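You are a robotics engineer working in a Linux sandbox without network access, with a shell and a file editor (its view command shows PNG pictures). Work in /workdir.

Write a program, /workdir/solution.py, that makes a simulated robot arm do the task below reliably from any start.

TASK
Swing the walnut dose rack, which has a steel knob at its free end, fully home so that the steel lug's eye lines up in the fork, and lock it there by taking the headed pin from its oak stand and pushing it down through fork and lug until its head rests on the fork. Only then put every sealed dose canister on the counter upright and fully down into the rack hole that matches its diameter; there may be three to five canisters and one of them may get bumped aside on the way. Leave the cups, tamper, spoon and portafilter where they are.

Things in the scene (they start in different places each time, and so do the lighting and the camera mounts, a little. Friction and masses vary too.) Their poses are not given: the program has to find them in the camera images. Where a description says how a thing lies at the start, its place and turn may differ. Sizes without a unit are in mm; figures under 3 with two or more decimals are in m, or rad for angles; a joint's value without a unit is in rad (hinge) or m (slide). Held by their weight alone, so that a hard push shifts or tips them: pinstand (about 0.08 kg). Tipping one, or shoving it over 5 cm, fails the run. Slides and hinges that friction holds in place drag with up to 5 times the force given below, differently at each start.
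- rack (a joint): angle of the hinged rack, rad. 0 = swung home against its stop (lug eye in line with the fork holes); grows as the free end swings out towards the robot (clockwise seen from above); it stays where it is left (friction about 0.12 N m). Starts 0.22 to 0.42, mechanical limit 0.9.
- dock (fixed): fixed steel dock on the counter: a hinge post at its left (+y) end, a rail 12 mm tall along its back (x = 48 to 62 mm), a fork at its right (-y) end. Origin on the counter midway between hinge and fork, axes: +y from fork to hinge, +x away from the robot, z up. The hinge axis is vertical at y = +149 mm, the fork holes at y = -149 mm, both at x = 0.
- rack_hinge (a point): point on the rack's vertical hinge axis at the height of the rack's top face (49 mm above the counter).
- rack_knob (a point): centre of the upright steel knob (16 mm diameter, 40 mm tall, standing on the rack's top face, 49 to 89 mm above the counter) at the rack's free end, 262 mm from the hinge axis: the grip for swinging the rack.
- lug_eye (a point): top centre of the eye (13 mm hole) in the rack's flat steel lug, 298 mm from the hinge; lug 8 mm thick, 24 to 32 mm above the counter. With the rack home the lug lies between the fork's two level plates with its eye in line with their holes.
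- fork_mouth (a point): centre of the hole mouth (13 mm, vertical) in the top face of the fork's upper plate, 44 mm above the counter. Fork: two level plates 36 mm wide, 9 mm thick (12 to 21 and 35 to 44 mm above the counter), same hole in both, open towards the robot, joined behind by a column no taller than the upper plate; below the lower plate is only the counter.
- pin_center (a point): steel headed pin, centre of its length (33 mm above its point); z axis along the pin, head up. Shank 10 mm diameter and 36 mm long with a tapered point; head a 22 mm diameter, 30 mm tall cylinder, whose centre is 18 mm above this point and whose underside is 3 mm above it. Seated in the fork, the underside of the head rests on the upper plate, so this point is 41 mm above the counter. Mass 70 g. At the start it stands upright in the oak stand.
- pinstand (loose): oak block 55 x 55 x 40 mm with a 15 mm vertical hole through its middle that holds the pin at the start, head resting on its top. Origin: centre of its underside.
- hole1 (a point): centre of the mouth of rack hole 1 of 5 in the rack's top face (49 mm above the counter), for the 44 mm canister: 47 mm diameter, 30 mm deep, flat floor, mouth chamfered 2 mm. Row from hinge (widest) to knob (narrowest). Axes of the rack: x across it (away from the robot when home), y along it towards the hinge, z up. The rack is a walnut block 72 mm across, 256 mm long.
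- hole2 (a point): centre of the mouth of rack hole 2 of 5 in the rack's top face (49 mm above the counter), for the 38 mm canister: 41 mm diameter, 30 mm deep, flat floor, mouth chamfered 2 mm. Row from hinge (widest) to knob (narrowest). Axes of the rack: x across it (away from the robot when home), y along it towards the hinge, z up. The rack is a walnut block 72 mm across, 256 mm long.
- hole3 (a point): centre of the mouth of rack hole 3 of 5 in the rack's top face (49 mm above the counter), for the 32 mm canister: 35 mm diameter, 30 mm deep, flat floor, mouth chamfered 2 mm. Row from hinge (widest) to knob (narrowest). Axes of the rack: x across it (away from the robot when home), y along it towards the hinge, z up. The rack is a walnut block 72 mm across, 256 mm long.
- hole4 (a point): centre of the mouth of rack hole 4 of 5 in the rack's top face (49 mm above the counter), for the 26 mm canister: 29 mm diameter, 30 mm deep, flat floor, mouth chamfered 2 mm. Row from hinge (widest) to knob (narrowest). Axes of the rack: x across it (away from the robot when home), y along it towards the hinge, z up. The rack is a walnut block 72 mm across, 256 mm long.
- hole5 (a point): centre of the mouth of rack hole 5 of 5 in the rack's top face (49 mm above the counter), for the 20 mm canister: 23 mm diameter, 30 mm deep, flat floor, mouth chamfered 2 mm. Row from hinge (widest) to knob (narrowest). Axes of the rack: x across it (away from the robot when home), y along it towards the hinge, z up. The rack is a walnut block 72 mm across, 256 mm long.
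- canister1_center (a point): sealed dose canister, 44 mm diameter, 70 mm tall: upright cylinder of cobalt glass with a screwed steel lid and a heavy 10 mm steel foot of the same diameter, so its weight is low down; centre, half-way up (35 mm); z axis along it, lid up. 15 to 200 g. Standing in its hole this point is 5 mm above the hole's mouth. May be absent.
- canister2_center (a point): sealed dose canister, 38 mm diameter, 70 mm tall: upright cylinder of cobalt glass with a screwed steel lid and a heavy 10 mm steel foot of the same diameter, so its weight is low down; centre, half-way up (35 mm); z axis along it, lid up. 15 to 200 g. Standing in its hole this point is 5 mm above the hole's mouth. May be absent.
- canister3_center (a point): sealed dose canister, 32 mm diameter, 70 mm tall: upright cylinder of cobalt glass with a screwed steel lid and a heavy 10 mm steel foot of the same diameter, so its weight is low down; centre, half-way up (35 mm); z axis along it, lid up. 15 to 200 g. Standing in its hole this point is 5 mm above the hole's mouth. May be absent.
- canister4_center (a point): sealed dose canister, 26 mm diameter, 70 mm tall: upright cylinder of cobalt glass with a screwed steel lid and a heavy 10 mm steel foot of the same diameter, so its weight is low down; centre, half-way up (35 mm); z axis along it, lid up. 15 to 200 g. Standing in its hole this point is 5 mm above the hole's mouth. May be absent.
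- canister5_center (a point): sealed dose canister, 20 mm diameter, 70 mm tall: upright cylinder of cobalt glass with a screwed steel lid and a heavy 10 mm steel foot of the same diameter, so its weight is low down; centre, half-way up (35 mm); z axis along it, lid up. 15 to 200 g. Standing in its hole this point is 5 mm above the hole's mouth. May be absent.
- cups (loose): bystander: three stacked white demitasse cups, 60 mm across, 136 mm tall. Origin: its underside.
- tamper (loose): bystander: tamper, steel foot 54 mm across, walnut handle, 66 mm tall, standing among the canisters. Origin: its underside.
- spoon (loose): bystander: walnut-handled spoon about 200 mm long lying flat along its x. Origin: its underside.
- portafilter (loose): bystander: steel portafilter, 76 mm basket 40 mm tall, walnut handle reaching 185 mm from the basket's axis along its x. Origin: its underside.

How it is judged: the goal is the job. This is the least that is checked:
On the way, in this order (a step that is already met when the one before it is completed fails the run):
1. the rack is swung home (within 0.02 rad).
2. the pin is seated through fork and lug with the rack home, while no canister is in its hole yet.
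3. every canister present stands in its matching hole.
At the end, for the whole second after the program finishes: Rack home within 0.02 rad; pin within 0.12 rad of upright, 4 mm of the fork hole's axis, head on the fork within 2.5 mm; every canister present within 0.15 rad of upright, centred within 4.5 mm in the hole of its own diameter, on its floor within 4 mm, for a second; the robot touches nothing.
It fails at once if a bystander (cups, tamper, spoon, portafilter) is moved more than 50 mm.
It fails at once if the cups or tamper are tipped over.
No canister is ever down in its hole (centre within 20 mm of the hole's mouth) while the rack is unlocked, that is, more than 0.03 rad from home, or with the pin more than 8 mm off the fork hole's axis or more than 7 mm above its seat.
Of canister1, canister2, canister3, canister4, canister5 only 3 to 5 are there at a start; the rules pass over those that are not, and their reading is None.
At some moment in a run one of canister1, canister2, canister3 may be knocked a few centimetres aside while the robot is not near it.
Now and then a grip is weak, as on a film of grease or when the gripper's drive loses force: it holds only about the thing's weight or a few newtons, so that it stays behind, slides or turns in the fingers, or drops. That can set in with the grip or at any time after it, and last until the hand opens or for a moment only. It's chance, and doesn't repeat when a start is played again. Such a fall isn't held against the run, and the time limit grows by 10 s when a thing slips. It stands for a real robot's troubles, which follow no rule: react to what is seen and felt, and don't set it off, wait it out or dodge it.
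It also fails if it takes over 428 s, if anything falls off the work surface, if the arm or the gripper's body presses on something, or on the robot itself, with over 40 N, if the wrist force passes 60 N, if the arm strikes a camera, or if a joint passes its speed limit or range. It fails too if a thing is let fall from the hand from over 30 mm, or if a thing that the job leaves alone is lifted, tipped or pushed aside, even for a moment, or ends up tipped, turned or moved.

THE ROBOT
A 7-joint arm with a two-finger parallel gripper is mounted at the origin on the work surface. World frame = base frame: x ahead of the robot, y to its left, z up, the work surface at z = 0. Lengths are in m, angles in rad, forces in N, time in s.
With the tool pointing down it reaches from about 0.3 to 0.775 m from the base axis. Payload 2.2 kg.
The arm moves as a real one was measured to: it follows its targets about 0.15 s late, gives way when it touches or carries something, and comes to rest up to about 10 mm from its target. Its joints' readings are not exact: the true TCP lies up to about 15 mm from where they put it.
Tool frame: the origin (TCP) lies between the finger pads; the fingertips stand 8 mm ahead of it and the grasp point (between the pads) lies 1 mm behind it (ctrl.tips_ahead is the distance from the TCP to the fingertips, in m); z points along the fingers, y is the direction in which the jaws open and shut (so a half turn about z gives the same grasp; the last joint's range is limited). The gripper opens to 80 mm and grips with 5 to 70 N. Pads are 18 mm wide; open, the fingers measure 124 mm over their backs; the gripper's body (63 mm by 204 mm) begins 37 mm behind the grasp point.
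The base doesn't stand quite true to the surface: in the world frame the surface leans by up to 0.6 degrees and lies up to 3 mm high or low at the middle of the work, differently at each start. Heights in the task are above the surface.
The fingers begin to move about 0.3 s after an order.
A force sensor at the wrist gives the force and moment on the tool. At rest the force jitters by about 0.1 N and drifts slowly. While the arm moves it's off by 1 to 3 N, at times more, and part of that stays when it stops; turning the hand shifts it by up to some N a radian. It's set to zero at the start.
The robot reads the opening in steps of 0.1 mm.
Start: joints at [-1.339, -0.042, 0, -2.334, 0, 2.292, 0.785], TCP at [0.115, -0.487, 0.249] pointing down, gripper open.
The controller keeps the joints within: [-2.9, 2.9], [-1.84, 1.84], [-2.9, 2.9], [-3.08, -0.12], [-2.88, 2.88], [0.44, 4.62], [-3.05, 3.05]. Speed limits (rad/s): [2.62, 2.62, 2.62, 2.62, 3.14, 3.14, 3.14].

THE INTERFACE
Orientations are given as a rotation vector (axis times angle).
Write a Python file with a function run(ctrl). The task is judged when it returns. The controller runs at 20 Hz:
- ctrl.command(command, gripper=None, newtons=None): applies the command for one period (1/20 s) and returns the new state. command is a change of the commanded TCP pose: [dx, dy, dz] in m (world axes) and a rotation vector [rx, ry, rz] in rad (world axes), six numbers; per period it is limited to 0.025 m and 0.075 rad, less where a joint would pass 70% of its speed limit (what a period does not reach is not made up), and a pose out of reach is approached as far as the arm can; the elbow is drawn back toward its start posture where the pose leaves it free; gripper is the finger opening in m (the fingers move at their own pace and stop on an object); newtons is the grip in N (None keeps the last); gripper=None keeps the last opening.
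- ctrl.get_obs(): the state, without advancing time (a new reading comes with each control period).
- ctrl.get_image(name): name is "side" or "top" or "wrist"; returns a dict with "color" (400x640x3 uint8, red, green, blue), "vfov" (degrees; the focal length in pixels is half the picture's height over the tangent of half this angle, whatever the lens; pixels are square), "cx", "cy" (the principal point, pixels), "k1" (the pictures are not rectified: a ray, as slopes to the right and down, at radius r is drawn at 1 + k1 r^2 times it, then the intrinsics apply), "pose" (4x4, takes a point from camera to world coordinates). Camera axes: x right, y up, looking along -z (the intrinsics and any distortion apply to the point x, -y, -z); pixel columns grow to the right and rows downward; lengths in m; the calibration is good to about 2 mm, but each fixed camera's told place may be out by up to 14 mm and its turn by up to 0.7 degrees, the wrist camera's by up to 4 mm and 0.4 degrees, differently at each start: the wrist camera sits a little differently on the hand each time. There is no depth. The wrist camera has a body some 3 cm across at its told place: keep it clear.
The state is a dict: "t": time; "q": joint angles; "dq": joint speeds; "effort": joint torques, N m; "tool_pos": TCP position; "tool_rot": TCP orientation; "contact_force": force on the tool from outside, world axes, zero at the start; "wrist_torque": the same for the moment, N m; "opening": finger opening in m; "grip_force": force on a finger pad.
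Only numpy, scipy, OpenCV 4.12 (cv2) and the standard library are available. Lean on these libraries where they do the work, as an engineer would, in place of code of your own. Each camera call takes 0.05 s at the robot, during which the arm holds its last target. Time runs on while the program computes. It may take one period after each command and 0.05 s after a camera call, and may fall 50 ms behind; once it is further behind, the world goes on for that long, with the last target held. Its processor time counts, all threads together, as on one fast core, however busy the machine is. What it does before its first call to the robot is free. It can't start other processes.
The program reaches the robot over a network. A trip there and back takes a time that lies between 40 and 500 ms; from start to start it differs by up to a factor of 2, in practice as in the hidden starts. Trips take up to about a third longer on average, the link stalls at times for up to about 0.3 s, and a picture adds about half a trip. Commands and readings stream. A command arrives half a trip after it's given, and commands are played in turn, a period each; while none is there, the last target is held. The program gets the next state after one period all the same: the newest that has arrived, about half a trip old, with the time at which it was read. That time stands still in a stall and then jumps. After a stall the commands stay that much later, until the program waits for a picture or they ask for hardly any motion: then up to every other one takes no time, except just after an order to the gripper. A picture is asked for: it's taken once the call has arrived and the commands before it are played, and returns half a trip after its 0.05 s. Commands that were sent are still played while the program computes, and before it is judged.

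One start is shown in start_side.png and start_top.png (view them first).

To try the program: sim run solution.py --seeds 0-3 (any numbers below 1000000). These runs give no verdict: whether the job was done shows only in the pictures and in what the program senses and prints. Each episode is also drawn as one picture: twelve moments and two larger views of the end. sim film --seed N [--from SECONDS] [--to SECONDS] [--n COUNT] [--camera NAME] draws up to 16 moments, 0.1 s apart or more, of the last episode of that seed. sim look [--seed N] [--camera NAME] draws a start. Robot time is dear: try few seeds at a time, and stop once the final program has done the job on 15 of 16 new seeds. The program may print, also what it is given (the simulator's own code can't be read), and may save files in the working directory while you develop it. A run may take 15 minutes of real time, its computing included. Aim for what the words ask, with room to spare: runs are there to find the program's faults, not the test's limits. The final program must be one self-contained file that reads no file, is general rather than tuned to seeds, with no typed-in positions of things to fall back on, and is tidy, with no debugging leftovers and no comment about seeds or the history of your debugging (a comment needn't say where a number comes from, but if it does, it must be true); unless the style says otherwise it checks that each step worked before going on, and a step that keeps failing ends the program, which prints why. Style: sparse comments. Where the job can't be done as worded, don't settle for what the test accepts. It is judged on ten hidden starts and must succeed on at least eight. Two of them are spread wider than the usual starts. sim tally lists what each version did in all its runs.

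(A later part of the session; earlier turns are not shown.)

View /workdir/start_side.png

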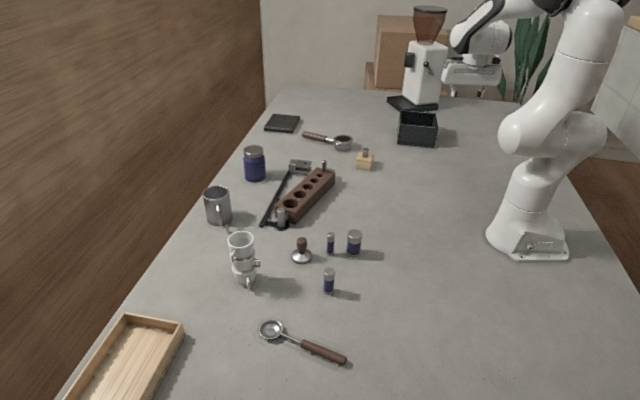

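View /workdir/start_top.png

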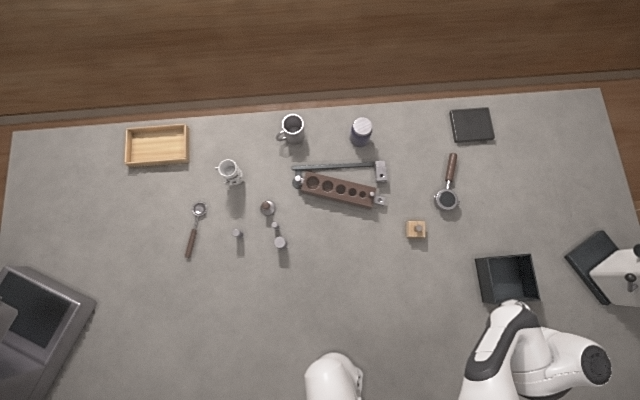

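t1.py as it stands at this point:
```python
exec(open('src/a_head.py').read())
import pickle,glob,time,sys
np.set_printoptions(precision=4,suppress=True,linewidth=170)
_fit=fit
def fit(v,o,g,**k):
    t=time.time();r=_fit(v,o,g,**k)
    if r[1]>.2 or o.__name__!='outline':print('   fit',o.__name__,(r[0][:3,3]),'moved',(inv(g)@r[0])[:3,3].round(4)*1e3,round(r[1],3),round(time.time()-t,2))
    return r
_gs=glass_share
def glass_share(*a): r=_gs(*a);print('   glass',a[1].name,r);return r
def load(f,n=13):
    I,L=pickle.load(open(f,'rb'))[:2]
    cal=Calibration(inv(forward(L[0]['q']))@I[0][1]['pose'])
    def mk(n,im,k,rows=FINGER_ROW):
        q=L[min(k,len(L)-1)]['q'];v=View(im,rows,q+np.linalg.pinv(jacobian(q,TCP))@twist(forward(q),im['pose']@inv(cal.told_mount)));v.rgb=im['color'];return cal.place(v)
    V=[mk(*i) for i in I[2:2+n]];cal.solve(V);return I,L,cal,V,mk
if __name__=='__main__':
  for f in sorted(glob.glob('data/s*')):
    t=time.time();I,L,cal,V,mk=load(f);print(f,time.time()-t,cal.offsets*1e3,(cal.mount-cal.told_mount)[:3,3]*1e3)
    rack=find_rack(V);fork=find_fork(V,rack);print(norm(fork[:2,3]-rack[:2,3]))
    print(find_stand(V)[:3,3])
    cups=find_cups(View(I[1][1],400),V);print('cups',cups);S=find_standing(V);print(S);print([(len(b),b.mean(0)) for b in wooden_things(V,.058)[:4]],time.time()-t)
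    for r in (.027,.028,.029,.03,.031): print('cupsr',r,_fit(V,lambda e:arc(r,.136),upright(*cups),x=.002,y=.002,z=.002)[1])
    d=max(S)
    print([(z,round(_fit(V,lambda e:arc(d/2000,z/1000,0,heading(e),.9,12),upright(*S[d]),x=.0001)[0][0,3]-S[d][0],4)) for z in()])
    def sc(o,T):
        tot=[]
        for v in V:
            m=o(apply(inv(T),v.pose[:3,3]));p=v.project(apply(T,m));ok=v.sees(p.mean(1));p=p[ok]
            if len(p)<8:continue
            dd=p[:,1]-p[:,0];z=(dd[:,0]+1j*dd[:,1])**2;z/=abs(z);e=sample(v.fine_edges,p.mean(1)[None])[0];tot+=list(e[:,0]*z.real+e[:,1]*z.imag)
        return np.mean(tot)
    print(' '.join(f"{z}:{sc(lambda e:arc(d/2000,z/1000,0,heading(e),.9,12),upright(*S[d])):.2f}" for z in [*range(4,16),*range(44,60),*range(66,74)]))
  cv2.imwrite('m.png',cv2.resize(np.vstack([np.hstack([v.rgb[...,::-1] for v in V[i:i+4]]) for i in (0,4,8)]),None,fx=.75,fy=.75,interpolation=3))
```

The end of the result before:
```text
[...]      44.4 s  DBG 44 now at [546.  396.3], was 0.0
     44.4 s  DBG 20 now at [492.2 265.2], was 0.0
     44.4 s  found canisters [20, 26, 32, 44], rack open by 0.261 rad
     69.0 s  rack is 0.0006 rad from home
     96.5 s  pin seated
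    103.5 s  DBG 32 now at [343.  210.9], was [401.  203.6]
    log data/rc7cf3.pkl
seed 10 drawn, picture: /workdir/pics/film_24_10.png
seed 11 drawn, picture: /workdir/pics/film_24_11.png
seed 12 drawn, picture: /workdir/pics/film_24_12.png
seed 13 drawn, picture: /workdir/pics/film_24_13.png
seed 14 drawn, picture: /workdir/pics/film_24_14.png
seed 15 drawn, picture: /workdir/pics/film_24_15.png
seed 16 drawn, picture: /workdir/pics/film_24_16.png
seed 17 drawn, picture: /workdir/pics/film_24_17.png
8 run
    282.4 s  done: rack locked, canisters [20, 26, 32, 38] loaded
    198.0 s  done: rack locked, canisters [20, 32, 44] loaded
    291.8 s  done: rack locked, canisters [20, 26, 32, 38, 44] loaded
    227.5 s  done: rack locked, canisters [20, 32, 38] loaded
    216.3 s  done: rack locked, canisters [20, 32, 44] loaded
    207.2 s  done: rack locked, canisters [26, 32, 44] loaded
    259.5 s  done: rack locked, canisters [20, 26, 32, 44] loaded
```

```bash
cd /workdir; cat > t4.py <<'E'
exec(open('t1.py').read().split("if __name__")[0])
for f,a,b in(('fbce8',147,157),('ef87a',127,138),('1d334',132,141)):
    I,L=pickle.load(open(f'data/r{f}.pkl','rb'));print(f)
    for o in [o for o in L if a<o['t']<b][::5]: print(f"  {o['t']:.2f} z {o['tool_pos'][2]*1e3:.1f} open {o['opening']*1e3:.1f} grip {o['grip_force']:.1f} F {o['contact_force'].round(1)}")
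I,L,cal,V,mk=load('data/r7ba81.pkl',12);rack=find_rack(V);fork=find_fork(V,rack);fit=_fit
print(find_crockery(View(I[1][1],400),V,fork),[(len(b),b.mean(0)) for b in wooden_things(V,.058)[:4]])
def im(f,t):
    I,L=pickle.load(open(f'data/r{f}.pkl','rb'));return min(I,key=lambda i:abs(L[min(i[2],len(L)-1)]['t']-t))[1]['color'][...,::-1]
cv2.imwrite('m.png',np.vstack([np.hstack([im('fbce8',152.7),im('ef87a',137.2),im('1d334',137.2)]),np.hstack([I[1][1]['color'][...,::-1],V[8].rgb[...,::-1],V[9].rgb[...,::-1]]),np.hstack([im('3d35a',t) for t in (130,135,139)])]))
E
python3 t4.py; grep -A40 "seed 10" out.txt | tail -25
```

View /workdir/m.png

```text
fbce8
  147.03 z 117.7 open 38.0 grip 0.0 F [ 0.5 -0.7  0.3]
  147.27 z 117.8 open 38.0 grip 0.0 F [ 0.6 -0.9  0.3]
  147.53 z 117.8 open 38.0 grip 0.0 F [ 0.6 -0.7  0.2]
  147.79 z 115.2 open 38.0 grip 0.0 F [ 0.7 -0.6  0.1]
  148.03 z 104.6 open 38.0 grip 0.0 F [ 0.  -1.2  0.5]
  148.28 z 94.5 open 38.0 grip 0.0 F [0.3 0.1 0.8]
  148.53 z 84.8 open 38.0 grip 0.0 F [ 0.4 -0.2  0.5]
  148.78 z 74.8 open 38.0 grip 0.0 F [ 0.2 -0.4  0.1]
  149.03 z 65.6 open 38.0 grip 0.0 F [ 0.3 -0.9 -0.1]
  149.28 z 63.3 open 38.0 grip 0.0 F [ 0.6 -0.4  0.2]
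  149.53 z 63.4 open 38.0 grip 0.0 F [ 0.3 -0.7  0.5]
  149.79 z 63.3 open 38.0 grip 0.0 F [ 0.5 -0.5  0.4]
  150.03 z 63.3 open 34.6 grip 0.0 F [ 0.5 -0.6  0.4]
  150.29 z 63.3 open 19.2 grip 40.0 F [ 0.4 -0.8  0.3]
  150.53 z 63.4 open 19.9 grip 3.5 F [ 0.5 -0.9  0.2]
  150.78 z 63.4 open 19.9 grip 3.5 F [ 0.4 -0.5  0.3]
  151.03 z 63.3 open 19.9 grip 3.5 F [ 0.5 -0.7  0.3]
  151.28 z 63.5 open 19.9 grip 3.5 F [ 0.3 -0.7 -0.2]
  151.53 z 72.1 open 19.8 grip 3.5 F [ 1.2  0.2 -0.1]
  151.78 z 83.9 open 19.5 grip 3.5 F [ 0.7 -0.7  0.6]
  152.03 z 84.7 open 19.4 grip 3.5 F [ 0.6 -0.6  0.5]
  152.89 z 84.5 open 19.4 grip 3.5 F [ 0.3 -0.7  0.4]
  153.13 z 84.5 open 19.4 grip 3.5 F [ 0.5 -0.8  0.5]
  153.40 z 83.0 open 19.6 grip 3.5 F [ 0.8 -0.9  0.4]
  153.65 z 80.3 open 19.7 grip 3.5 F [ 0.5 -1.   0.9]
  153.90 z 80.3 open 19.7 grip 3.5 F [ 0.6 -0.7  0.4]
  154.13 z 80.3 open 19.7 grip 3.5 F [ 0.7 -0.9  0.6]
  154.40 z 80.3 open 19.7 grip 3.5 F [ 0.6 -0.7  0.5]
  154.65 z 80.3 open 19.7 grip 3.5 F [ 0.5 -0.7  0.4]
  154.90 z 80.3 open 19.7 grip 3.5 F [ 0.6 -0.8  0.5]
  155.15 z 80.3 open 19.7 grip 3.5 F [ 0.6 -0.7  0.5]
  155.41 z 80.3 open 19.7 grip 3.5 F [ 0.3 -0.9  0.5]
  155.65 z 80.2 open 35.5 grip 0.0 F [ 0.6 -0.6  0.4]
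  155.90 z 80.2 open 38.0 grip 0.0 F [ 0.5 -0.6  0.5]
  156.15 z 80.2 open 38.0 grip 0.0 F [ 0.3 -0.7  0.5]
  156.40 z 80.2 open 38.0 grip 0.0 F [ 0.4 -0.7  0.4]
  156.65 z 80.4 open 38.0 grip 0.0 F [-0.2 -1.2 -0.1]
  156.90 z 94.3 open 38.0 grip 0.0 F [ 1.2 -1.1 -0.5]
ef87a
  127.05 z 70.6 open 50.0 grip 0.0 F [-0.1  0.2  0.9]
  127.30 z 60.9 open 50.0 grip 0.0 F [-0.2  0.2  0.7]
  127.55 z 57.4 open 50.0 grip 0.0 F [-0.  -0.1  0.8]
  127.80 z 57.7 open 50.0 grip 0.0 F [-0.1  0.3  0.4]
  128.05 z 57.7 open 50.0 grip 0.0 F [0.  0.1 0.3]
  128.30 z 57.7 open 37.6 grip 0.0 F [0.1 0.2 0.3]
  128.55 z 57.6 open 31.2 grip 40.0 F [ 0.2 -0.1  0.5]
  128.80 z 57.6 open 31.2 grip 40.0 F [0.2 0.2 0.7]
  129.05 z 57.7 open 31.2 grip 40.0 F [-0.1  0.1  0.6]
  129.30 z 59.7 open 31.2 grip 40.0 F [-0.3 -0.8 -1.5]
  129.54 z 73.2 open 31.2 grip 40.0 F [ 0.6 -0.1  0.3]
  129.80 z 78.0 open 31.2 grip 40.0 F [-0.1  0.5 -0.6]
  130.47 z 77.4 open 31.2 grip 40.0 F [ 0.   0.2 -0.8]
  130.72 z 77.4 open 31.2 grip 40.0 F [ 0.1  0.3 -0.6]
  130.97 z 77.7 open 31.2 grip 40.0 F [ 0.   0.1 -1.1]
  131.22 z 92.6 open 31.2 grip 40.0 F [-0.3  0.8 -0.5]
  131.47 z 122.6 open 31.2 grip 40.0 F [ 0.5  1.  -1.4]
  131.72 z 136.8 open 31.2 grip 40.0 F [ 1.2  0.9 -1.1]
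  131.97 z 135.0 open 31.2 grip 40.0 F [ 0.   0.4 -1.6]
  132.22 z 134.9 open 31.2 grip 40.0 F [-0.3  1.9 -0.5]
  132.47 z 135.2 open 31.2 grip 40.0 F [-0.1 -0.8 -0. ]
  132.72 z 135.6 open 31.2 grip 40.0 F [ 0.8 -0.6 -0.6]
  132.97 z 135.7 open 31.2 grip 40.0 F [-0.1 -0.6 -0.1]
  133.22 z 135.9 open 31.2 grip 40.0 F [ 0.2 -0.2 -0.6]
  133.47 z 136.2 open 31.2 grip 40.0 F [ 0.1 -0.1 -1.1]
  133.72 z 138.4 open 31.2 grip 40.0 F [ 0.2  0.6 -0.9]
  133.97 z 137.4 open 31.2 grip 40.0 F [-0.2  0.1 -0.9]
  134.22 z 137.9 open 31.2 grip 40.0 F [0.2 0.5 0.3]
  134.47 z 138.2 open 31.2 grip 40.0 F [ 0.4  0.4 -0.9]
  134.72 z 138.5 open 31.2 grip 40.0 F [1.2 1.1 0.1]
  134.97 z 138.9 open 31.2 grip 40.0 F [ 0.7  0.8 -1.7]
  135.22 z 139.2 open 31.2 grip 40.0 F [ 0.5  0.8 -0. ]
  135.47 z 139.5 open 31.2 grip 40.0 F [-0.  -0.8  0. ]
  135.72 z 137.5 open 31.2 grip 40.0 F [-0.6  0.1 -0.6]
  135.97 z 131.3 open 31.2 grip 40.0 F [ 0.7  1.2 -0.3]
  136.22 z 127.1 open 31.2 grip 40.0 F [-0.6 -0.2 -0. ]
  136.47 z 123.1 open 31.2 grip 40.0 F [ 0.  -0.1 -0.5]
  137.15 z 123.6 open 31.2 grip 40.0 F [-0.2  0.2 -0.4]
  137.41 z 123.6 open 31.2 grip 40.0 F [-0.3  0.2 -0.4]
  137.65 z 123.6 open 31.2 grip 40.0 F [-0.2  0.2 -0.3]
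  137.89 z 123.6 open 31.2 grip 40.0 F [-0.2  0.2 -0.4]
1d334
  132.03 z 116.8 open 61.9 grip 0.0 F [-0.3  0.7 -0.4]
  132.28 z 116.7 open 62.0 grip 0.0 F [-1.1  0.7  0.2]
  132.52 z 117.1 open 62.0 grip 0.0 F [-0.6  0.6  0. ]
  132.78 z 116.8 open 62.0 grip 0.0 F [-0.8  1.   0.4]
  133.03 z 111.1 open 62.0 grip 0.0 F [-0.9  0.3  0.5]
  133.28 z 98.8 open 62.0 grip 0.0 F [-0.5  0.3  0.1]
  133.52 z 89.9 open 62.0 grip 0.0 F [-1.4  0.5  0. ]
  133.78 z 79.6 open 62.0 grip 0.0 F [-0.7  0.7  0.2]
  134.02 z 70.0 open 62.0 grip 0.0 F [-1.5  1.   0.1]
  134.28 z 63.3 open 62.0 grip 0.0 F [-0.4  0.8 -0. ]
  134.53 z 63.8 open 62.0 grip 0.0 F [-0.8  0.5  0.3]
  134.78 z 63.8 open 62.0 grip 0.0 F [-0.7  0.6  0.3]
  135.03 z 63.8 open 52.7 grip 0.0 F [-0.9  0.7  0.2]
  135.28 z 63.8 open 43.4 grip 40.0 F [-0.5  0.7  0.8]
  135.53 z 63.7 open 43.9 grip 5.1 F [-0.8  0.5  0.6]
  135.78 z 63.7 open 43.9 grip 5.1 F [-0.8  0.5  0.6]
  136.03 z 63.7 open 43.9 grip 5.1 F [-0.8  0.5  0.5]
  136.27 z 69.2 open 43.9 grip 5.1 F [-1.   0.4 -0.4]
  136.53 z 83.7 open 43.5 grip 5.1 F [-0.3  0.7  0.3]
  137.15 z 84.1 open 43.5 grip 5.1 F [-0.3  0.9  0.7]
  137.40 z 84.1 open 43.5 grip 5.1 F [-0.4  1.   0.7]
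  137.65 z 83.4 open 43.6 grip 5.1 F [-0.4  1.3  0.7]
  137.90 z 81.0 open 43.7 grip 5.1 F [0.1 1.1 0.5]
  138.15 z 80.8 open 43.7 grip 5.1 F [-0.2  1.1  0.5]
  138.40 z 80.8 open 43.7 grip 5.1 F [-0.1  0.9  0.4]
  138.64 z 80.8 open 43.7 grip 5.1 F [-0.1  1.2  0.6]
  138.90 z 80.8 open 43.7 grip 5.1 F [-0.1  0.9  0.4]
  139.14 z 80.8 open 43.7 grip 5.1 F [-0.2  0.9  0.5]
  139.40 z 80.8 open 43.7 grip 5.1 F [-0.2  1.   0.3]
  139.65 z 80.6 open 48.4 grip 0.0 F [-0.3  0.7  0.4]
  139.89 z 80.3 open 61.8 grip 0.0 F [-0.7  0.7  0. ]
  140.14 z 80.3 open 62.0 grip 0.0 F [-0.8  0.7  0.2]
  140.39 z 80.3 open 62.0 grip 0.0 F [-0.7  0.8  0.1]
  140.65 z 82.5 open 62.0 grip 0.0 F [-1.2  0.5 -1. ]
  140.90 z 103.5 open 62.0 grip 0.0 F [-0.3  0.9  1. ]
calibrated on 1435 patches, median error 0.14 mm
   fit rack_outline [0.6049 0.0105 0.    ] moved [-0.1  1.   0. ] 0.527 0.32
   fit on_arc [0.6049 0.0105 0.    ] moved [0. 0. 0.] 0.648 0.02
   fit fork_outline [ 0.5718 -0.2852  0.    ] moved [-0.4 -0.1  0. ] 0.633 0.04
[(np.float64(0.684952475976944), np.float64(0.19126276063919068), 0.05, 0.136), (np.float64(0.8497155285835266), np.float64(-0.12511732931137085), 0.042, 0.12), (np.float64(0.7991815322875977), np.float64(0.08494887781143189), 0.042, 0.12), (np.float64(0.7946404828071594), np.float64(-0.11115190105438232), 0.042, 0.12)] [(4229, array([ 0.5433, -0.1221])), (286, array([ 0.677, -0.457])), (275, array([ 0.3511, -0.404 ])), (173, array([0.5278, 0.2574]))]
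    152.7 s  DBG hold slide -21.2 0.30 full [  2.7  -0.2 -22.3] -0.067 0.33 grip 3.5
    154.7 s  DBG lowered gap -4.3 [-0.1 -0.1 -0. ]
    156.9 s  the 20 mm canister slid in the fingers and was set down again
    162.6 s  DBG pick 20 mm canister score 0.39 moved [ 0.5 -0.1]
    167.4 s  DBG in hand [-0.  0. 56.] 0.019157999999999998 39.950215453282
    169.5 s  DBG hold slide -0.1 0.51 full [ 0.   0.  -0.1] 0.001 0.51 grip 40.0
    179.2 s  DBG hold slide -0.3 0.50 full [0.1 0.1 0.1] 0.005 0.50 grip 40.0
    184.4 s  DBG lowered gap 0.2 [-0.3  0.1  2.4]
    189.2 s  DBG seated 20 mm canister [-0.6 -0.2  0. ] 0.58
    189.2 s  20 mm canister loaded
    198.1 s  DBG pick 32 mm canister score 0.37 moved [0.  0.1]
    204.7 s  DBG in hand [ 0.8  0.  57.1] 0.031209 39.9867707490921
    206.8 s  DBG hold slide 0.3 0.41 full [-0.9  0.  -0.2] 0.005 0.43 grip 40.0
    216.8 s  DBG hold slide 0.5 0.47 full [-0.7  0.1  0.4] 0.010 0.49 grip 40.0
    222.2 s  DBG lowered gap -0.4 [-0.5  0.   2.6]
--
seed 10 drawn, picture: /workdir/pics/film_24_10.png
seed 11 drawn, picture: /workdir/pics/film_24_11.png
seed 12 drawn, picture: /workdir/pics/film_24_12.png
seed 13 drawn, picture: /workdir/pics/film_24_13.png
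seed 14 drawn, picture: /workdir/pics/film_24_14.png
seed 15 drawn, picture: /workdir/pics/film_24_15.png
seed 16 drawn, picture: /workdir/pics/film_24_16.png
seed 17 drawn, picture: /workdir/pics/film_24_17.png
8 run
```

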